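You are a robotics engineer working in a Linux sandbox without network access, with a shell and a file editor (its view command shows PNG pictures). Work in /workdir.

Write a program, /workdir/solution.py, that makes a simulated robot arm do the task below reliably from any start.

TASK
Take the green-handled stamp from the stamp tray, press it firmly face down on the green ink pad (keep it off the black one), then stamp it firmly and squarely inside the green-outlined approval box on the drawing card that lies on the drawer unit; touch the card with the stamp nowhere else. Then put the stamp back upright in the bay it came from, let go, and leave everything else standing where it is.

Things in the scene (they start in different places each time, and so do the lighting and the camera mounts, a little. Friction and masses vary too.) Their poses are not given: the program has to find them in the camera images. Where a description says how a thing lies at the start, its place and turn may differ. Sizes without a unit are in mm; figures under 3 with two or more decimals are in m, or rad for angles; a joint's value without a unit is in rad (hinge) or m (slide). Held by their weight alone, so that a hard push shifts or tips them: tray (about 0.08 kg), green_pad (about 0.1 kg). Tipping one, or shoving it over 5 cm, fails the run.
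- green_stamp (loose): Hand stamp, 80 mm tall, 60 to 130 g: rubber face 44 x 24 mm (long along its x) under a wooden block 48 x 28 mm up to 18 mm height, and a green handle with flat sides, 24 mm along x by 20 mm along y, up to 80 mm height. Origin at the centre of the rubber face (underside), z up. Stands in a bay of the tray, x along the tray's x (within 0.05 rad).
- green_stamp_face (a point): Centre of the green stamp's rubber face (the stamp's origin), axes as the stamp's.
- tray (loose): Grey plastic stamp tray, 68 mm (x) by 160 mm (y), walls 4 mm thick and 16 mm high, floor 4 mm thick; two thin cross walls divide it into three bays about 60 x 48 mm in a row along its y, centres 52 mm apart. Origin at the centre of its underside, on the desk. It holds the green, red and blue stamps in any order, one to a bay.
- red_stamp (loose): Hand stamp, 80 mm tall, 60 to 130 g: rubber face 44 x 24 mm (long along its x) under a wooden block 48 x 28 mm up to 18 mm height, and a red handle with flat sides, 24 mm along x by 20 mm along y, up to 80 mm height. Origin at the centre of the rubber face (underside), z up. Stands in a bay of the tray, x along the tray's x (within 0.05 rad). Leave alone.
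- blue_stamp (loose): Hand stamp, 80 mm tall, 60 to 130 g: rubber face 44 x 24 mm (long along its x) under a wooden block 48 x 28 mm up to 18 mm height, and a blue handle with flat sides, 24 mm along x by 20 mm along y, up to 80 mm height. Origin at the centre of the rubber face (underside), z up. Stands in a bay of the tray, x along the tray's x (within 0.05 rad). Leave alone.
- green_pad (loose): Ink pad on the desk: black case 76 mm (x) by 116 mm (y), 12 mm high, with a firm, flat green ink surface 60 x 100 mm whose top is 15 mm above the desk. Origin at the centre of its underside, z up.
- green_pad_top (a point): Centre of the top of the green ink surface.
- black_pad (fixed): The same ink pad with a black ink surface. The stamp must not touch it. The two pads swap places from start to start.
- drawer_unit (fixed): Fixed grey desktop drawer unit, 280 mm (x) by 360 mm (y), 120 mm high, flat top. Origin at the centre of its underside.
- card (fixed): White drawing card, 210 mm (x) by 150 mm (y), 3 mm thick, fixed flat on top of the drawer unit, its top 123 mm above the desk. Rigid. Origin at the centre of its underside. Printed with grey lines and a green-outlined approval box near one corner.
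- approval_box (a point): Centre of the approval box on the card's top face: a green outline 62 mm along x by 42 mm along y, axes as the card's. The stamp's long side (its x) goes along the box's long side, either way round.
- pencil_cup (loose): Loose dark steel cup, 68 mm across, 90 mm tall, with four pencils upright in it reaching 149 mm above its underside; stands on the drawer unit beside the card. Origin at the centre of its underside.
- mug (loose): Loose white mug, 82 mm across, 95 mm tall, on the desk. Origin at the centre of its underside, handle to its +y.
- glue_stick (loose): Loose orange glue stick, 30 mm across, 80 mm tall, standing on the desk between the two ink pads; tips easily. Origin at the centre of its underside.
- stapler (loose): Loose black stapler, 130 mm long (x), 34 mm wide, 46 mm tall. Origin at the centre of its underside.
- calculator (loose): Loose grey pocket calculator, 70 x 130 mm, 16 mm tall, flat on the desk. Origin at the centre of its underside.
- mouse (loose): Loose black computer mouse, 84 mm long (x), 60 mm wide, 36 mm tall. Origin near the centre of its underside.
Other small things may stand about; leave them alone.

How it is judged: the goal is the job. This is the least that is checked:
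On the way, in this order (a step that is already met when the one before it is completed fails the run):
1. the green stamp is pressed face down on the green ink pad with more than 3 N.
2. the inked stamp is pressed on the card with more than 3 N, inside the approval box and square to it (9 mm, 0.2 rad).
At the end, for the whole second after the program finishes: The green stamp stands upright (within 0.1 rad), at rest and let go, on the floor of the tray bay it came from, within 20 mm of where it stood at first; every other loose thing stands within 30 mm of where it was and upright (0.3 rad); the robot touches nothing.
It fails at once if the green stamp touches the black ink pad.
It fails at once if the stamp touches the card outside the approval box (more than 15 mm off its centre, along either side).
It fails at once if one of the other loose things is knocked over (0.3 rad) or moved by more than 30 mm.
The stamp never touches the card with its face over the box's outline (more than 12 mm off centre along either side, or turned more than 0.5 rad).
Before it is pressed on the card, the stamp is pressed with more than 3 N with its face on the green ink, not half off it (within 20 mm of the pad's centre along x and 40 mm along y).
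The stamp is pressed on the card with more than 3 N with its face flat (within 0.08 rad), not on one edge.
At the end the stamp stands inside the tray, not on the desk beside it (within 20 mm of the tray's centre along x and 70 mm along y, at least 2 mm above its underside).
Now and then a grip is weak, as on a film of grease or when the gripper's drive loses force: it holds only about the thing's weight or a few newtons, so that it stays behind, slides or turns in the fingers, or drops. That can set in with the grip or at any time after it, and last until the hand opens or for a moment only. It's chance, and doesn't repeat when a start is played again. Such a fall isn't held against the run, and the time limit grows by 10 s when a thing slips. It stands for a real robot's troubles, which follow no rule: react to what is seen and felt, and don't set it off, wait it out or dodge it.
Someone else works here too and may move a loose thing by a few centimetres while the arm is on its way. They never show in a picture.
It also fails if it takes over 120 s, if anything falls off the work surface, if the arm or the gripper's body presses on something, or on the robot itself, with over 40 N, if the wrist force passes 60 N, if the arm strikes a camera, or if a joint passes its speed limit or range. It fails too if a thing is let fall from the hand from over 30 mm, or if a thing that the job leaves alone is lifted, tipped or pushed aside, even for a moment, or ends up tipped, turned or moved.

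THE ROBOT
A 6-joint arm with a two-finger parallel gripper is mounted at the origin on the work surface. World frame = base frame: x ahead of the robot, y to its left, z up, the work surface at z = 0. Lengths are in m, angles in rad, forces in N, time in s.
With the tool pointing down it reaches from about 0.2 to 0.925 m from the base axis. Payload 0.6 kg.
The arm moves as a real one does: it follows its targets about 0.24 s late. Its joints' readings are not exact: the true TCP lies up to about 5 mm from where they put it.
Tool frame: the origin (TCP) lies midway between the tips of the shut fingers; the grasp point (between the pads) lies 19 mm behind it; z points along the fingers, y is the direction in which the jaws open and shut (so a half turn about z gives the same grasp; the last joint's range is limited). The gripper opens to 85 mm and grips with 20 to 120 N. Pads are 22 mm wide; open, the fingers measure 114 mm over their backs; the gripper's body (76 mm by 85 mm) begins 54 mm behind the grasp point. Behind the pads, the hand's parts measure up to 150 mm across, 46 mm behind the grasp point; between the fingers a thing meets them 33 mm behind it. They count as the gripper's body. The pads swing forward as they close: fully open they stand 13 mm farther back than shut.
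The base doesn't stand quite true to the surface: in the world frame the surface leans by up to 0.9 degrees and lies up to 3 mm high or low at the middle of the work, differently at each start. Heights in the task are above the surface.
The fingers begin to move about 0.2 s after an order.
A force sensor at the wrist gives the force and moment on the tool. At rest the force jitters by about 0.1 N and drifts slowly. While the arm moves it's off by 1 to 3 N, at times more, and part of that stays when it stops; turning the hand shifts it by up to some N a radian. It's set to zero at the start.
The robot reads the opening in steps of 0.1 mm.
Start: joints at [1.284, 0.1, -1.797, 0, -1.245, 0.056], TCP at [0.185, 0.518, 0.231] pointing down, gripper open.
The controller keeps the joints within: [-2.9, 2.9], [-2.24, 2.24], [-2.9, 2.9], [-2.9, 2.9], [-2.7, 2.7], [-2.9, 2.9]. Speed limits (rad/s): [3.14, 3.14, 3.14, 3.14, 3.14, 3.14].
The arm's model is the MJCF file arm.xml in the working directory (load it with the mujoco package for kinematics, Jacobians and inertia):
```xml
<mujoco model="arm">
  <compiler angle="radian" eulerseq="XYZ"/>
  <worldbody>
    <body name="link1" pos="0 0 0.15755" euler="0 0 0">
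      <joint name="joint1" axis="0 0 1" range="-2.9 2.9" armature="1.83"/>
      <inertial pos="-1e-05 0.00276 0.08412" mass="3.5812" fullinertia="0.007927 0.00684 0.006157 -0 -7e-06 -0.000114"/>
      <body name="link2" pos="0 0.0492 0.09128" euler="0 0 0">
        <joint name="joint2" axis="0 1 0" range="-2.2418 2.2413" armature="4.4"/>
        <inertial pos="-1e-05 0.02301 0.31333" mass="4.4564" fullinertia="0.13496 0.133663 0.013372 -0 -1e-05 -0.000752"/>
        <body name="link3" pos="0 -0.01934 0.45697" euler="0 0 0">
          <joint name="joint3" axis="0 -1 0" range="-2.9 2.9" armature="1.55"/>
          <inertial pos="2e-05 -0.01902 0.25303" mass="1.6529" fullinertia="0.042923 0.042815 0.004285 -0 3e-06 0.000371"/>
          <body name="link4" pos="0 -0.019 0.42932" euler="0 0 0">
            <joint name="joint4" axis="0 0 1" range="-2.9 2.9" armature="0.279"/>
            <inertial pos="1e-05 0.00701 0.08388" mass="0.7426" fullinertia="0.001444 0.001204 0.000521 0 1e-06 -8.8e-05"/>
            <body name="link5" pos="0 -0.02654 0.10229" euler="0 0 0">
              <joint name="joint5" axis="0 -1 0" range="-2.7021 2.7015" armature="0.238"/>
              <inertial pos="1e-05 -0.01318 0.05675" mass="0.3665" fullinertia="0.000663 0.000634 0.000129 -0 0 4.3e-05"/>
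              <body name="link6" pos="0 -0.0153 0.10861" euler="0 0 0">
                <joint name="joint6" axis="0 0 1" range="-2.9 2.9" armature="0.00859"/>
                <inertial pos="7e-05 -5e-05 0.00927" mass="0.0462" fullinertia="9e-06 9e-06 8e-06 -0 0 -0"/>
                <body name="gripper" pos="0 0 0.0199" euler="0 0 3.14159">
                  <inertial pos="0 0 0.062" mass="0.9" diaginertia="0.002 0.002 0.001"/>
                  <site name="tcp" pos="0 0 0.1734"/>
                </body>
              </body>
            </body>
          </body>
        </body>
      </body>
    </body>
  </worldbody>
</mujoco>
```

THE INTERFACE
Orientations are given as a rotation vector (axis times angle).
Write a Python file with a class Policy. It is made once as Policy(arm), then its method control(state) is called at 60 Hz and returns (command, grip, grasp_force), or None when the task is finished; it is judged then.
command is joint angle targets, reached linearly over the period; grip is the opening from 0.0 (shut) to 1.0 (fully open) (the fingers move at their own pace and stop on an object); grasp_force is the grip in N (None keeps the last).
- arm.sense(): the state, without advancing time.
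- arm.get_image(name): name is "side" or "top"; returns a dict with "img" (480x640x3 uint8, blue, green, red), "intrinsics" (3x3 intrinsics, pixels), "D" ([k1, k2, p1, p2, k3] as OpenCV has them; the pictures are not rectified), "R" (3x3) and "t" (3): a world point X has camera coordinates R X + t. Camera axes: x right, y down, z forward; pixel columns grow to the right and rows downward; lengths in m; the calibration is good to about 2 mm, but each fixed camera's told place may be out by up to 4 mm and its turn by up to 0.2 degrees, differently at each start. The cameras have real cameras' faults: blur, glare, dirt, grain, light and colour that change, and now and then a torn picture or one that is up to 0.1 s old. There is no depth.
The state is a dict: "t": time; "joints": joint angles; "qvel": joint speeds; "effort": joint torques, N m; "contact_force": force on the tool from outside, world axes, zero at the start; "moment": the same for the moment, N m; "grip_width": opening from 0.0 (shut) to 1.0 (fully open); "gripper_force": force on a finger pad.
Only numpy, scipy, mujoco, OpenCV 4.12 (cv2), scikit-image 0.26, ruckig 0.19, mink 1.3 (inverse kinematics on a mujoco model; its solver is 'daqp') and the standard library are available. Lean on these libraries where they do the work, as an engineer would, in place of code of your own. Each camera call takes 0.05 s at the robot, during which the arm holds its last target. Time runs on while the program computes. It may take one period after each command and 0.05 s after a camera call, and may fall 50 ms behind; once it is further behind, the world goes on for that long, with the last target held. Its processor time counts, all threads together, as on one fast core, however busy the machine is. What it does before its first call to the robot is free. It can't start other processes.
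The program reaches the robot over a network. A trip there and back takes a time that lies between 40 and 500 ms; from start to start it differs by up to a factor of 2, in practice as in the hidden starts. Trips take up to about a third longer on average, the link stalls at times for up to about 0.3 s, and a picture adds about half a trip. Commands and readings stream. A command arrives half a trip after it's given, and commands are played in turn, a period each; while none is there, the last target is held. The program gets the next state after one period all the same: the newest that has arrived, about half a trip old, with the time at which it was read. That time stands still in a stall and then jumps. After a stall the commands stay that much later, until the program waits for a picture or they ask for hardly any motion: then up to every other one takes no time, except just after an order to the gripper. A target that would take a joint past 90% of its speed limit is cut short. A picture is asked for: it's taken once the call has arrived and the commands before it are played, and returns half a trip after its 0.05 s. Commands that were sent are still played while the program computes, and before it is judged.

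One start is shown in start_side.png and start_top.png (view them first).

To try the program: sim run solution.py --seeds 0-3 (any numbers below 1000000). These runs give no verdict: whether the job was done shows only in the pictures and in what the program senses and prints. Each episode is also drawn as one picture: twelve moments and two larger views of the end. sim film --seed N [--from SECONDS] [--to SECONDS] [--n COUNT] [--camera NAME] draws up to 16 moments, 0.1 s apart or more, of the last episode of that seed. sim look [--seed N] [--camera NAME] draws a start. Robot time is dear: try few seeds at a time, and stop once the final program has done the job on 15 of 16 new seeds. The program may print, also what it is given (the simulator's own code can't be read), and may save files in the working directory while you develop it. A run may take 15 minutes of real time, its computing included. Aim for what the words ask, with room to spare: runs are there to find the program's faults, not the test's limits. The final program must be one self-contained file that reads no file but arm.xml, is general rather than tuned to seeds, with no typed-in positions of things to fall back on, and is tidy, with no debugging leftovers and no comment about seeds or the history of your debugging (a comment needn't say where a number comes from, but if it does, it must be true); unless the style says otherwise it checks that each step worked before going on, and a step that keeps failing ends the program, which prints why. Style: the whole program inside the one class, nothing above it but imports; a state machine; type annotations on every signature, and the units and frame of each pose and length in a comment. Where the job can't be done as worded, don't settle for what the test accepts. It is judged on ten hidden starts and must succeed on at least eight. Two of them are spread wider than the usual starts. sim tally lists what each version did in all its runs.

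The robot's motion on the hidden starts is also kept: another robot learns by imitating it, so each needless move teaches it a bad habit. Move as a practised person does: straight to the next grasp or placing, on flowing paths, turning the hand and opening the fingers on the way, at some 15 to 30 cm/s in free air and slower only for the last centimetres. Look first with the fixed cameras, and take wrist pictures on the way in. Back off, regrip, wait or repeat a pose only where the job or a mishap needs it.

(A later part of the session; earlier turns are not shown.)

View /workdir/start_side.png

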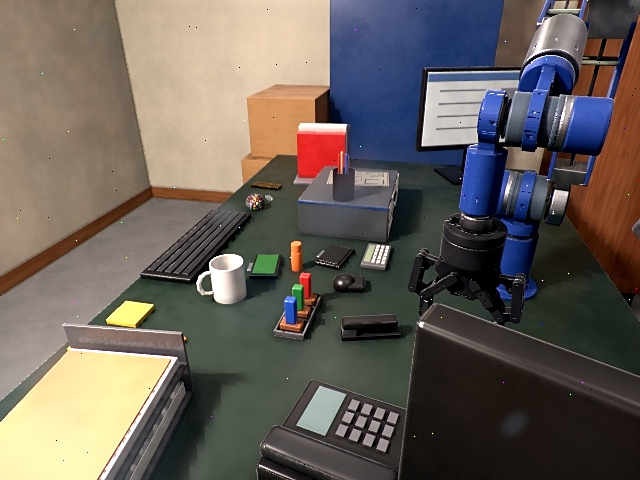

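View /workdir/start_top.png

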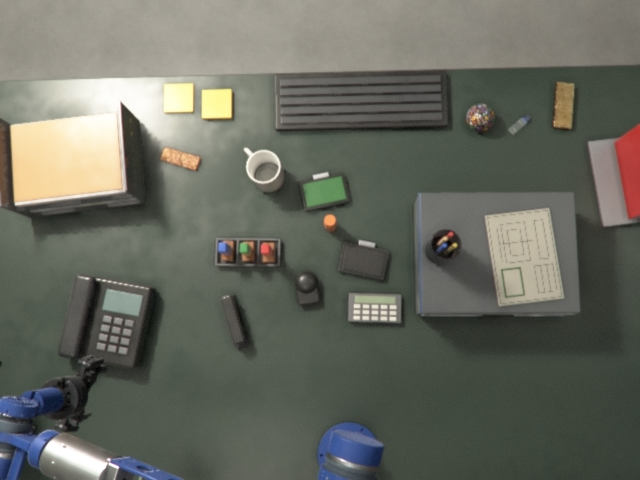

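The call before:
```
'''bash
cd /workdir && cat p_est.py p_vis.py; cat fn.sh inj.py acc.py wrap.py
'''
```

```text

    # ---------------------------------------------------------------- estimation

    def _hand(self, joints: np.ndarray) -> tuple[np.ndarray, np.ndarray]:
        """The TCP (m) and the hand's axes (x along the jaws, z up when pointing down)."""
        self.data.qpos[:] = joints
        mujoco.mj_kinematics(self.model, self.data)
        return self.data.site_xpos[0].copy(), self.data.site_xmat[0].reshape(3, 3) @ self.TOOL

    def _true_hand(self, x: np.ndarray, joints: np.ndarray) -> tuple[np.ndarray, np.ndarray]:
        """Like _hand, but with the errors of the joint readings and of the reach, by estimate x."""
        tcp, axes = self._hand(joints + x[self.at["joints"]])
        tcp[:2] *= 1 - (self.SHORTFALL + x[self.at["reach"]]) / np.hypot(*tcp[:2])
        return tcp, axes

    def _held(self, x: np.ndarray, joints: np.ndarray, up: float = 0.0) -> np.ndarray:
        """World point (m) that lies up (m) above the held stamp's face, by estimate x."""
        tcp, axes = self._true_hand(x, joints)
        return tcp + axes @ (x[self.at["held"]] + [0, 0, up])

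    def _desk(self, x: np.ndarray, xy: np.ndarray) -> float:
        """World height (m) of the desk at xy (m), by estimate x."""
        return float(x[self.at["desk"]] @ [1, *(xy - self.middle)])

    def _place(self, x: np.ndarray, name: str, up: float = 0.0) -> np.ndarray:
        """World point (m) that lies up (m) above a thing's origin, by estimate x."""
        xy = x[self.at[name]]
        return np.array([*xy, self._desk(x, xy) + self.levels[name] + up])

    def _gap(self, x: np.ndarray, name: str) -> float:
        """Height (m) of the held stamp's face above a thing's origin, by estimate x."""
        return float(self._held(x, self.state["joints"])[2] - self._place(x, name)[2])

    def _home(self) -> np.ndarray:
        """World point (m) in the middle of the floor of the green stamp's bay."""
        return self._place(self.mean, "tray") + self.bay * self._turn(self.yaws["tray"])[:, 1]

    def _in_bay(self) -> bool:
        """Whether the green stamp was in its bay when it last stood."""
        offset = (self._place(self.mean, "green") - self._home()) @ self._turn(self.yaws["tray"])
        return bool((np.abs(offset) < (0.011, 0.014, 0.002)).all())

    def _stands_at(self, point: np.ndarray, yaw: float, level: float) -> None:
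        """Notes that the green stamp stands under a world point (m), at a yaw (rad) and level (m)."""
        self.levels["green"], self.yaws["green"] = level, yaw
        self._reset("green", point[:2], 0.005)

    def _pixel(self, x: np.ndarray, view: View, point: np.ndarray) -> np.ndarray:
        """Pixel of a world point (m), with the camera's error as in estimate x."""
        a, b, c, *shift = x[self.at[view.name]]
        ray = view.K @ (np.array([[1, -c, b], [c, 1, -a], [-b, a, 1]]) @ (view.R @ point + view.t) + shift)
        return ray[:2] / ray[2]

    def _reset(self, name: str, value: Sequence[float], sigma: float | Sequence[float]) -> None:
        """Starts the estimate of one unknown afresh."""
        at = self.at[name]
        self.mean[at] = value
        self.cov[at, :] = self.cov[:, at] = 0
        self.cov[at, at] = np.diag(np.ones(len(value)) * np.square(sigma))

    def _loosen(self, name: str, sigma: Sequence[float]) -> None:
        """Allows for a change of sigma (m) in one unknown."""
        self.cov[self.at[name], self.at[name]] += np.diag(np.square(sigma))

    def _linearise(self, function: Callable[[np.ndarray], Any]) -> tuple[np.ndarray, np.ndarray]:
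        """A function's value and Jacobian at the present estimate."""
        value = np.atleast_1d(function(self.mean))
        steps = self.mean + 1e-6 * np.eye(len(self.mean))
        return value, np.column_stack([(function(x) - value) / 1e-6 for x in steps])

    def _update(self, residual: Callable[[np.ndarray], Any], sigma: Sequence[float]) -> bool:
        """Takes in a measurement whose residual should be zero, unless it is implausible."""
        value, H = self._linearise(residual)
        inverse = np.linalg.inv(H @ self.cov @ H.T + np.diag(np.square(sigma)))
        if value @ inverse @ value > 16:
            return False
        gain = self.cov @ H.T @ inverse
        self.mean = self.mean - gain @ value
        self.cov = self.cov - gain @ H @ self.cov
        self.cov = (self.cov + self.cov.T) / 2
        return True

    def _thing(self, name: str) -> list[Block]:
        """A thing's cuboids where it is believed to stand."""
        return self._blocks(self.MODELS[name], self._place(self.mean, name), self._turn(self.yaws[name]))

    def _bias(self, view: View, point: np.ndarray) -> np.ndarray:
        """How far (px) a world point (m) is expected from where the told calibration draws it."""
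        return self._pixel(self.mean, view, point) - self._project(view, point)

    def _beside(self, names: Sequence[str]) -> list[Block]:
        """The cuboids that show next to the named things: other standing stamps, or the pad under one."""
        around = [name for name in self.STAMPS if not (name == "green" and self.holding)]
        if "green" in names and self.levels["green"] == self.levels["pad"]:
            around.append("pad")
        return [block for name in around if name not in names for block in self._thing(name)]

    def _shows(self, view: View, name: str) -> bool:
        """Whether a thing shows clearly just where it is believed to stand."""
        blocks = self._thing(name)
        guess = self._bias(view, blocks[-1].centre)
        match = self._match(view, blocks, self._beside([name]), guess, 4)
        return bool(match.score > 0.7 and np.hypot(*(match.shift - guess)) < 3)

    def _measure(self, view: View, name: str, turn: bool = False) -> bool:
        """Refines the estimate, and the yaw if asked, from where a thing shows near its expected place."""
        up = self.MIDDLE if name in self.STAMPS else 0.0
        origin, point = self._place(self.mean, name), self._place(self.mean, name, up)
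        guess, others = self._bias(view, point), self._beside([name])
        least = {"tray": None, "box": None, "pad": 0.6 if view.name == "top" else 0.85}.get(name, 0.6)
        reach = 6 if least else 0       # the tray and the box have too little colour to be found by it
        if turn and name not in self.STAMPS:
            match, self.yaws[name] = self._match_turned(
                view, lambda yaw: self._blocks(self.MODELS[name], origin, self._turn(yaw)), others,
                guess, reach, self.yaws[name] + np.arange(-2, 3) * (0.04 if name == "tray" else 0.13))
        else:
            match = self._match(view, self._thing(name), others, guess, reach)
            match = self._match(view, self._thing(name), others, match.shift, 0)
        if match.score < least if least else match.fit < 0.5:
            return False
        pixel = self._project(view, point) + match.shift
        return self._update(lambda x: self._pixel(x, view, self._place(x, name, up)) - pixel,
                            (0.5, 0.5 if view.name == "top" else 0.8))

    def _measure_held(self, view: View) -> None:
        """Refines the estimate from where the held stamp shows, if it does."""
        joints = self.state["joints"] - self.PICTURE_AGE * self.state["qvel"]
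        face, axes = self._held(self.mean, joints), self._hand(joints)[1]
        point = self._held(self.mean, joints, 0.03)
        stamp, fingers = (self._blocks(m, face, axes) for m in (self.MODELS["green"], self.FINGERS))
        guess = self._bias(view, point)
        match = self._match(view, stamp, fingers, guess, 22)
        match = self._match(view, stamp, fingers, match.shift, 0)
        sideways, down = np.abs(match.shift - guess)
        if match.score < 0.45 or sideways > 8:
            return
        if down > 2.5:
            self._loosen("held", (0, 0.002, 0.02))
        pixel = self._project(view, point) + match.shift
        self._update(lambda x: self._pixel(x, view, self._held(x, joints, 0.03)) - pixel, (0.5, 0.8))

    def _track(self, view: View, seen: Sequence[str], carried: Sequence[str], least: float) -> bool | None:
        """Whether the seen things have been moved, taking the carried ones along; None if they don't show."""
        blocks, others = [b for name in seen for b in self._thing(name)], self._beside(seen)
        pivot = np.mean([self._thing(name)[-1].centre for name in seen], 0)
        guess = self._bias(view, pivot)
        match = self._match(view, blocks, others, guess, 45)
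        if match.score > least and np.hypot(*(match.shift - guess)) < 2.5:
            return False

        def turned(angle: float) -> list[Policy.Block]:
            turn = self._turn(angle)
            return [b._replace(centre=pivot + turn @ (b.centre - pivot), axes=turn @ b.axes) for b in blocks]

        match, angle = self._match_turned(view, turned, [], guess, 45, 0.1 * np.arange(-5, 6))
        if match.score < least:
            return None
        goal = self._unproject(view, self._project(view, pivot) + match.shift - guess, pivot[2])
        for name in carried:
            self.mean[self.at[name]] = (goal + self._turn(angle) @ (self._place(self.mean, name) - pivot))[:2]
            self.yaws[name] += angle
            self._loosen(name, (0.002, 0.003))
        print(f"{', '.join(carried)}: moved by {1000 * np.linalg.norm(goal - pivot):.0f} mm, {angle:.2f} rad")
        return True

    # ------------------------------------------------------------------ pictures

    def _view(self, name: str, shots: Sequence[dict[str, Any]]) -> View:
        """Averages one camera's pictures and clears them of stuck pixels and lens distortion."""
        K, D, R, t = (np.asarray(shots[-1][key], float) for key in ("intrinsics", "D", "R", "t"))
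        image = sum(np.float32(shot["img"]) for shot in shots) / len(shots)
        median = cv2.medianBlur(image, 3)
        image = np.where(cv2.absdiff(image, median) > 90, median, image)
        if name == "top":       # this camera squeezes its highlights; stretched, they show detail in glare
            image = np.where(image > 190, 190 + 68 * np.log(68 / (258 - image)), image)
        maps = cv2.initUndistortRectifyMap(K, D, None, K, image.shape[1::-1], cv2.CV_32FC1)
        image = cv2.remap(image, *maps, cv2.INTER_LINEAR, borderMode=cv2.BORDER_REPLICATE)
        return self.View(name, image, cv2.transform(image, self.OPPONENTS), K, R, t)

    @staticmethod
    def _project(view: View, points: np.ndarray) -> np.ndarray:
        """Pixels of world points (m) by the told calibration."""
        rays = (points @ view.R.T + view.t) @ view.K.T
        return rays[..., :2] / rays[..., 2:]

    @staticmethod
    def _unproject(view: View, pixel: np.ndarray, z: float) -> np.ndarray:
        """The world point (m) at world height z (m) that a pixel shows."""
        eye = -view.R.T @ view.t
        ray = view.R.T @ np.linalg.solve(view.K, [*pixel, 1.0])
        return eye + ray * (z - eye[2]) / ray[2]

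    @staticmethod
    def _turn(yaw: float, tilt: float = 0.0) -> np.ndarray:
        """Axes turned by yaw about world z, then by tilt about their own x (rad)."""
        return Rotation.from_euler("ZX", [yaw, tilt]).as_matrix()

    def _blocks(self, model: Sequence[tuple], origin: np.ndarray, axes: np.ndarray) -> list[Block]:
        """A model's cuboids with its origin at a world point (m)."""
        return [self.Block(origin + axes @ centre, axes, np.array(size) / 2, colour)
                for centre, size, colour in model]

    def _draw(self, view: View, blocks: list[Block], corner: np.ndarray,
              size: np.ndarray) -> np.ndarray:
        """Ray-casts blocks into a window (px): 3 * block + face axis, or -1, at 3 x 3 rays a pixel."""
        u, v = (c + (np.arange(3 * n) - 1) / 3 for c, n in zip(corner, size))
        labels = np.full((len(v), len(u)), -1)
        depth = np.full(labels.shape, np.inf, np.float32)
        eye = -view.R.T @ view.t
        for index, block in enumerate(blocks):
            outline = self._outline(view, [block])
            cols = slice(*np.searchsorted(u, [outline[:, 0].min(), outline[:, 0].max()]))
            rows = slice(*np.searchsorted(v, [outline[:, 1].min(), outline[:, 1].max()]))
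            to_ray = (block.axes.T @ view.R.T @ np.linalg.inv(view.K))[:, :, None, None]
            rays = to_ray[:, 0] * u[cols] + (to_ray[:, 1] * v[rows, None] + to_ray[:, 2])
            slope = 1 / (rays.astype(np.float32) + np.float32(1e-9))
            middle = (block.axes.T @ (block.centre - eye)).astype(np.float32)[:, None, None] * slope
            spread = block.half.astype(np.float32)[:, None, None] * np.abs(slope)
            entries = middle - spread
            near = entries.max(0)
            hit = (near < (middle + spread).min(0)) & (near < depth[rows, cols])
            depth[rows, cols][hit] = near[hit]
            labels[rows, cols][hit] = 3 * index + entries[:, hit].argmax(0)
        return labels

    def _outline(self, view: View, blocks: list[Block]) -> np.ndarray:
        """Pixels of the blocks' corners."""
        signs = np.array(list(product((-1, 1), repeat=3)))
        return self._project(view, np.vstack([b.centre + (signs * b.half) @ b.axes.T for b in blocks]))

    def _match(self, view: View, blocks: list[Block], others: list[Block],
               guess: np.ndarray, reach: int) -> Match:
        """Finds blocks within reach (px) of a guessed shift (px); others may hide them.

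        The model's colours find it; then each face may take any colour, which
        places its edges to a fraction of a pixel whatever the light.
        """
        outline = self._outline(view, blocks) + guess
        corner = np.floor(outline.min(0)).astype(int) - 6
        size = np.ceil(outline.max(0)).astype(int) + 7 - corner
        labels = self._draw(view, blocks + others, corner - guess, size)
        ids = np.flatnonzero(np.bincount(labels.ravel() + 1)[1:] > 18)
        own = ids < 3 * len(blocks)
        if not own.any():
            return self.Match(guess, 0.0, 0.0)
        faces = np.stack([cv2.GaussianBlur(cv2.resize(np.float32(labels == i), size, interpolation=cv2.INTER_AREA),
                                           (5, 5), 0.7) for i in ids], -1)
        window = cv2.dilate(np.uint8(faces[..., own].sum(-1) > 0.4), np.ones((7, 7), np.uint8))

        def crop(picture: np.ndarray, start: np.ndarray, margin: int) -> np.ndarray:
            move = np.float32([[1, 0, margin - start[0]], [0, 1, margin - start[1]]])
            return cv2.warpAffine(picture, move, size + 2 * margin, flags=cv2.INTER_NEAREST,
                                  borderMode=cv2.BORDER_REPLICATE)

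        colours = np.float32([(blocks + others)[i // 3].colour for i in ids]) @ self.OPPONENTS.T
        chroma = crop(view.chroma, corner, reach)
        if colours[own, 0].max() <= 0:      # to a model with no red in it, reddish things are mere background
            chroma[chroma[..., 0] > 8], colours[colours[:, 0] > 8] = 0, 0
< truncated lines 259-299 >
...urn self._match(view, model(yaw), others, tries[best].shift, 1), float(yaw)

    # -------------------------------------------------------------- first search

    def _plan_view(self, view: View, picture: np.ndarray, z: float, step: float,
                   yaw: float = 0.0) -> tuple[np.ndarray, np.ndarray]:
        """Resamples the arm's front half at world height z (m), step m a cell.

        The columns run along yaw (rad). Also returns the matrix that takes
        (column, row, 1) to a world point (m).
        """
        cells = int(self.SEARCH_SPAN / step)
        axes = self._turn(yaw)[:, :2] * step
        to_world = np.column_stack([axes, [self.SEARCH_MIDDLE, 0, z] - axes.sum(1) * cells / 2])
        to_pixel = view.K @ (view.R @ to_world + np.outer(view.t, [0, 0, 1]))
        return cv2.warpPerspective(picture, to_pixel, (cells, cells), borderMode=cv2.BORDER_REPLICATE,
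                                   flags=cv2.INTER_LINEAR | cv2.WARP_INVERSE_MAP), to_world

    def _spots(self, view: View, colour: int, z: float, width: float,
               count: int) -> list[tuple[np.ndarray, float]]:
        """World points (m) and strengths of spots of a width (m) in which one colour channel leads."""
        channels = list(cv2.split(view.image))
        lead = channels.pop(colour) - cv2.max(*channels)
        step = width / 7
        plan, to_world = self._plan_view(view, cv2.blur(lead, (3, 3)), z, step)
        contrast = cv2.blur(plan, (5, 5))
        contrast -= cv2.blur(plan, (21, 21)).clip(0)
        peaks = peak_local_max(contrast, min_distance=4, threshold_abs=2.0, num_peaks=count)
        return [(to_world @ [col, row, 1], float(contrast[row, col])) for row, col in peaks]

    def _search_stamps(self, view: View) -> dict[str, np.ndarray]:
        """Poses (x, y in m, yaw in rad) of three handles in a row, a bay apart, and of their tray."""
        names, best, found = ("blue", "green", "red", "tray"), 0.0, {}
        for trio in product(*(self._spots(view, c, 0.075, 0.022, 14) for c in range(3))):
            strength = min(spot[1] for spot in trio)
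            if strength <= best:
                continue
            points = [spot[0][:2] for spot in trio]
            first, middle, last = sorted(points, key=lambda p: p[1])
            row = last - first
            if (abs(np.hypot(*row) - 2 * self.BAY_PITCH) < 0.018
                    and np.hypot(*(middle - (first + last) / 2)) < 0.014):
                best = strength
                found = {name: np.array([*point, np.arctan2(-row[0], row[1])])
                         for name, point in zip(names, [*points, np.mean(points, 0)])}
        return found

    def _search_pad(self, view: View) -> dict[str, np.ndarray]:
        """Pose (x, y in m, yaw in rad) of the greenest patch of the ink pad's shape."""
        spots = self._spots(view, 1, self.LEVELS["pad"], 0.07, 3)
        best, found = 0.0, {}
        for (point, strength), yaw in product(spots, np.arange(-4, 4) * np.pi / 8):
            if strength > best:
                blocks = self._blocks(self.MODELS["pad"], point, self._turn(yaw))
                match = self._match(view, blocks, [], np.zeros(2), 8)
                merit = strength * max(match.score, 0) ** 2 * match.fit
                if merit > best:
                    place = self._unproject(view, self._project(view, point) + match.shift, point[2])
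                    best, found = merit, {"pad": np.array([*place[:2], yaw])}
        return found

    def _search_box(self, view: View, least: float) -> dict[str, np.ndarray]:
        """Pose (x, y in m, yaw in rad) of the best dark green outline round a blank field of paper."""
        step = 0.004
        x, y = np.meshgrid(np.arange(-9, 10) * step, np.arange(-7, 8) * step)
        outline = np.maximum(np.abs(x) - 0.0295, np.abs(y) - 0.0195)
        template = np.exp(-(outline / 0.004) ** 2)
        template = np.float32((template - template.mean()) / template.std() / template.size)
        paper = cv2.GaussianBlur(cv2.transform(view.image, np.float32([[1, -0.8, 1]])), (0, 0), 0.8)
        lines = cv2.morphologyEx(paper, cv2.MORPH_BLACKHAT, np.ones((7, 7), np.uint8))
        bright = cv2.blur(view.image[..., 1], (15, 15)) > 1.2 * np.median(view.image[::4, ::4, 1])
        best, found = least, {}
        for yaw in np.arange(-12, 12) * np.pi / 24:
            plan, to_world = self._plan_view(view, lines * bright, self.LEVELS["box"], step, yaw)
            variance = cv2.blur(plan ** 2, x.shape[::-1]) - cv2.blur(plan, x.shape[::-1]) ** 2
            _, score, _, cell = cv2.minMaxLoc(cv2.filter2D(plan, -1, template) / np.sqrt(variance + 2))
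            point = to_world @ [*cell, 1]
            if score > best and self._reachable(point):
                best, found = score, {"box": np.array([*point[:2], yaw])}
        return found

    def _search_cup(self, view: View, box: np.ndarray) -> np.ndarray:
        """World x, y (m) of the dark disc with coloured pencils near the box (x, y in m).

        A second such place is returned too if it is about as near the box or nearer.
        """
        step = 0.004
        plan, to_world = self._plan_view(view, cv2.blur(view.image, (3, 3)), self.CUP_RIM, step)
        chroma = cv2.transform(plan, self.OPPONENTS)
        variety = (cv2.blur(chroma ** 2, (13, 13)) - cv2.blur(chroma, (13, 13)) ** 2).min(-1).clip(0)
        cells = np.argwhere(variety > 2)
        points = np.column_stack([cells[:, ::-1], np.ones(len(cells))]) @ to_world[:2].T
        ranges = np.linalg.norm(points - box, axis=1)
        near = (self.CUP_RANGE[0] < ranges) & (ranges < self.CUP_RANGE[1])
        if not near.any():
            raise self.Failure("the pencil cup is not to be seen")
        cells, points, ranges = cells[near], points[near], ranges[near]
        grey = np.log(plan.mean(-1) + 10)
        angles = np.arange(16) * np.pi / 8
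        spokes = np.column_stack([np.sin(angles), np.cos(angles)]) / step
        inner, outer = (grey[tuple(np.int32(cells[:, None] + radius * spokes + 0.5)
                                   .clip(0, len(grey) - 1).T)] for radius in (0.027, 0.045))
        rim = np.percentile(outer - inner, 35, axis=0)
        merit = rim * np.sqrt(variety[tuple(cells.T)].clip(0, 100))
        best = merit.argmax()
        rivals = merit * (np.linalg.norm(points - points[best], axis=1) > 0.1) * (ranges < ranges[best] + 0.01)
        return points[[best, rivals.argmax()] if rivals.max() > 0.25 * merit[best] else [best]]

    def _search_clearing(self, view: View) -> np.ndarray:
        """World point (m) on the desk, in easy reach, that is well away from any outline."""
        step = 0.005
        plan, to_world = self._plan_view(view, cv2.GaussianBlur(view.image, (0, 0), 1.5), 0.0, step)
        outlines = cv2.morphologyEx(np.log(plan + 20), cv2.MORPH_GRADIENT, np.ones((3, 3), np.uint8)).max(-1)
        room = cv2.distanceTransform(np.uint8(outlines < 0.15), cv2.DIST_L2, 5) * step
        rows, cols = np.indices(room.shape)
        points = np.stack([cols, rows, np.ones_like(rows)], -1) @ to_world[:2].T
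        room[(np.abs(np.linalg.norm(points, axis=-1) - 0.45) > 0.15) | (points[..., 0] < 0.15)] = 0
        if room.max() < 0.08:
            raise self.Failure("there is no room to stand the stamp up")
        merit = room.clip(0, 0.125) - 0.02 * np.linalg.norm(points - self.middle, axis=-1)
        xy = points[np.unravel_index(merit.argmax(), merit.shape)]
        return np.array([*xy, self._desk(self.mean, xy)])

    def _match_stray(self, view: View, stray: Stray, reach: int) -> Match:
        """Matches a guess at the stray stamp; the shift (px) is from where that guess would show."""
        axes = self._turn(stray.yaw, stray.lean) @ self._turn(stray.spin)
        blocks = self._blocks(self.MODELS["green"], stray.middle - self.MIDDLE * axes[:, 2], axes)
        others = self._thing("red") + self._thing("blue") + self._thing("pad")
        guess = self._bias(view, stray.middle)
        match = self._match(view, blocks, others, guess, reach)
        return match._replace(shift=match.shift - guess)

    def _lies_on(self, point: np.ndarray, name: str, margin: float = 0.0) -> bool:
        """Whether a world point (m) is over a thing or within margin (m) of it."""
        offset = (point - self._place(self.mean, name)) @ self._turn(self.yaws[name])
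        return bool((np.abs(offset[:2]) < np.add(self.FOOTPRINTS[name], margin)).all())

    def _rest(self, top: View, stray: Stray, shift: np.ndarray, base: float) -> Stray:
        """Shifts a guess (px, top picture) and rests it on base (m above the desk) or the thing on that."""
        pixel, level = self._project(top, stray.middle) + shift, base
        z = self._desk(self.mean, stray.middle[:2]) + self.ATTITUDES[stray.lean, stray.spin]
        for name in self.FOOTPRINTS:
            if 0 < self.levels[name] - base < 0.02 and self._lies_on(self._unproject(top, pixel, z + base), name):
                level = self.levels[name]
        return stray._replace(middle=self._unproject(top, pixel, z + level), level=level)

    def _stray_spots(self, top: View) -> list[tuple[np.ndarray, float]]:
        """World points (m) that may be the stamp's handle or, on the green pad, its wood.

        With each comes how far (m) from the stamp's face that part is.
        """
        green = [(point, self.MIDDLE) for point, _ in self._spots(top, 1, 0.03, 0.022, 12)
                 if not self._lies_on(point, "pad", 0.008) and np.linalg.norm(point - self.last_held) < 0.5]
        plan, to_world = self._plan_view(top, cv2.blur(top.chroma[..., 0], (3, 3)), 0.03, 0.004)
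        warm = [to_world @ [col, row, 1] for row, col in peak_local_max(plan, 3, threshold_abs=5.0)]
        return green[:4] + [(point, 0.01) for point in warm if self._lies_on(point, "pad", -0.005)][:1]

    def _search_stray(self, top: View, side: View) -> Stray | None:
        """The green stamp wherever it stands or lies, in the way that fits both pictures best."""
        def best(guesses: list[Policy.Stray], reach: int, base: float) -> tuple[float, Policy.Stray]:
            match, guess = max(((self._match_stray(top, guess, reach), guess) for guess in guesses),
                               key=lambda pair: pair[0].score + 0.5 * pair[0].fit)
            return match.score, self._rest(top, guess, match.shift, base)

        found = []
        for (point, up), (lean, spin) in product(self._stray_spots(top), self.ATTITUDES):
            guesses = [self.Stray(point + (self.MIDDLE - up) * self._turn(yaw, lean)[:, 2], yaw, lean, spin, 0.0)
                       for yaw in np.arange(12 if lean else 6) * np.pi / 6]
            score, rough = best([self._rest(top, guess, np.zeros(2), 0.0) for guess in guesses], 9, 0.0)
            if score < 0.45:
                continue
            by_drawer = np.linalg.norm(rough.middle - self._place(self.mean, "box")) < 0.35
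            for base in (0.0, self.DRAWER_TOP) if by_drawer else (0.0,):
                stray = self._rest(top, rough, np.zeros(2), base)
                for step in (0.2, 0.06):
                    score, stray = best([stray._replace(yaw=stray.yaw + step * k) for k in range(-2, 3)], 4, base)
                second = self._match_stray(side, stray, 3).score
                if score > 0.7 and second > 0.5 or score > 0.85 and not by_drawer:
                    found.append((score + second, stray))
        return max(found, key=lambda pair: pair[0])[1] if found else None
mkinj () 
{ 
    ( cat dev.py;
    echo "MODE=$1";
    cat inj.py ) > dinj.py;
    sim run dinj.py --seeds $2 | grep -v -e 'upd _measure [a-z]* side.*True' -e '^1 run'
}
_W=Policy
class Policy(_W):
    """fault injection: MODE=(job, delay s after the state starts, opening m, duration s)"""
    t0=None; n=0; done=False
    def control(s,st):
        r=super().control(st)
        if r is None: return r
        job,delay,op,dur=MODE
        if s.t0 is None and s.holding and s.job==job: s.t0=s.n
        s.n+=1
        if s.t0 is not None and not s.holding: s.done=True
        if s.t0 is not None and not s.done and delay<=(s.n-s.t0)/60<delay+dur: return r[0],op/.085,20.
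        return r
_W=Policy
class Policy(_W):
    def _put_back(s):
        yield from s._open(s.OPEN)
        yield from s._follow(s._rise(.075))
        yield from s._withdraw()
        v=s._view('top',[s.arm.get_image('top') for _ in range(2)])
        o=s._place(s.mean,'green'); b=s._bias(v,o)
        m,y=s._match_turned(v,lambda y:s._blocks(s.MODELS['green'],o,s._turn(y)),[],b,6,s.yaws['green']+.08*np.arange(-2,3))
        p=s._unproject(v,s._project(v,o)+m.shift-b,o[2])
        print('ACCURACY mm',np.round((p-s._place(s.mean,'box'))@s._turn(s.yaws['box'])*1000,1)[:2],'rad',round((y-s.yaws['box']+1.5708)%np.pi-1.5708,3),np.round(m[1:],2))
        return 'done'

import pickle, time, os
_Base = Policy
class Policy(_Base):
    def __init__(s, arm):
        s.log=[]; s.pics=[]; s.tag='data/run_%d.pkl'%time.time_ns()
        class A:
            def sense(_): return arm.sense()
            def get_image(_, n):
                r=arm.get_image(n); s.pics.append((n,r,arm.sense(),s.mean.copy(),dict(s.yaws),s.middle.copy(),s.pose.copy(),dict(s.levels),s.last_held.copy(),s.bay)); return r
        super().__init__(A())
    def control(s, st):
        try: r=super().control(st)
        except Exception:
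            import traceback; print(traceback.format_exc()); r=None
        if r is None:
            pickle.dump((s.log,s.pics),open(s.tag,'wb')); print(s.tag)
        else: s.log.append((st,r,s.pose.copy()))
        return r
    def _update(s, f, sig):
        v=np.atleast_1d(f(s.mean)); ok=super()._update(f,sig)
        import sys
        fr=sys._getframe(1)
        if not ok or getattr(fr.f_locals.get('view'),'name','')=='side' or s.state['t']>3 and fr.f_code.co_name=='_measure': print('  t%.1f upd'%s.state['t'],fr.f_code.co_name,fr.f_locals.get('name',''),getattr(fr.f_locals.get('view'),'name',''),np.round(v*(1000 if sig[0]<.1 else 1),2),ok,np.round(fr.f_locals['match'][1:],2) if 'match' in fr.f_locals else '')
        return ok
    def _match(s,*a):
        m=super()._match(*a)
        import sys
        fr=sys._getframe(1)
        if fr.f_code.co_name=='_track': print('  t%.1f track'%s.state['t'],fr.f_locals['seen'],a[0].name,np.round(m.shift-a[3],1),np.round(m[1:],2))
        return m
    def _feel(s,*a):
        t=s.state['t']; yield from super()._feel(*a)
        name={'ink':'pad','stamp':'box','put_back':'tray'}[s.job]
        f=lambda x:(s._held(x,s.state['joints'])-(s._place(x,name)+(name=='tray')*(s._home()-s._place(s.mean,name))))
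        v,H=s._linearise(f); print('  t%.1f felt'%s.state['t'],name,'in %.1f s'%(s.state['t']-t),np.round(v*1000,1),'sd',np.round(1000*np.sqrt(np.diag(H@s.cov@H.T)),1))
    def _search_stray(s,*a):
        r=super()._search_stray(*a); print('  t%.1f stray'%s.state['t'],r); return r
```

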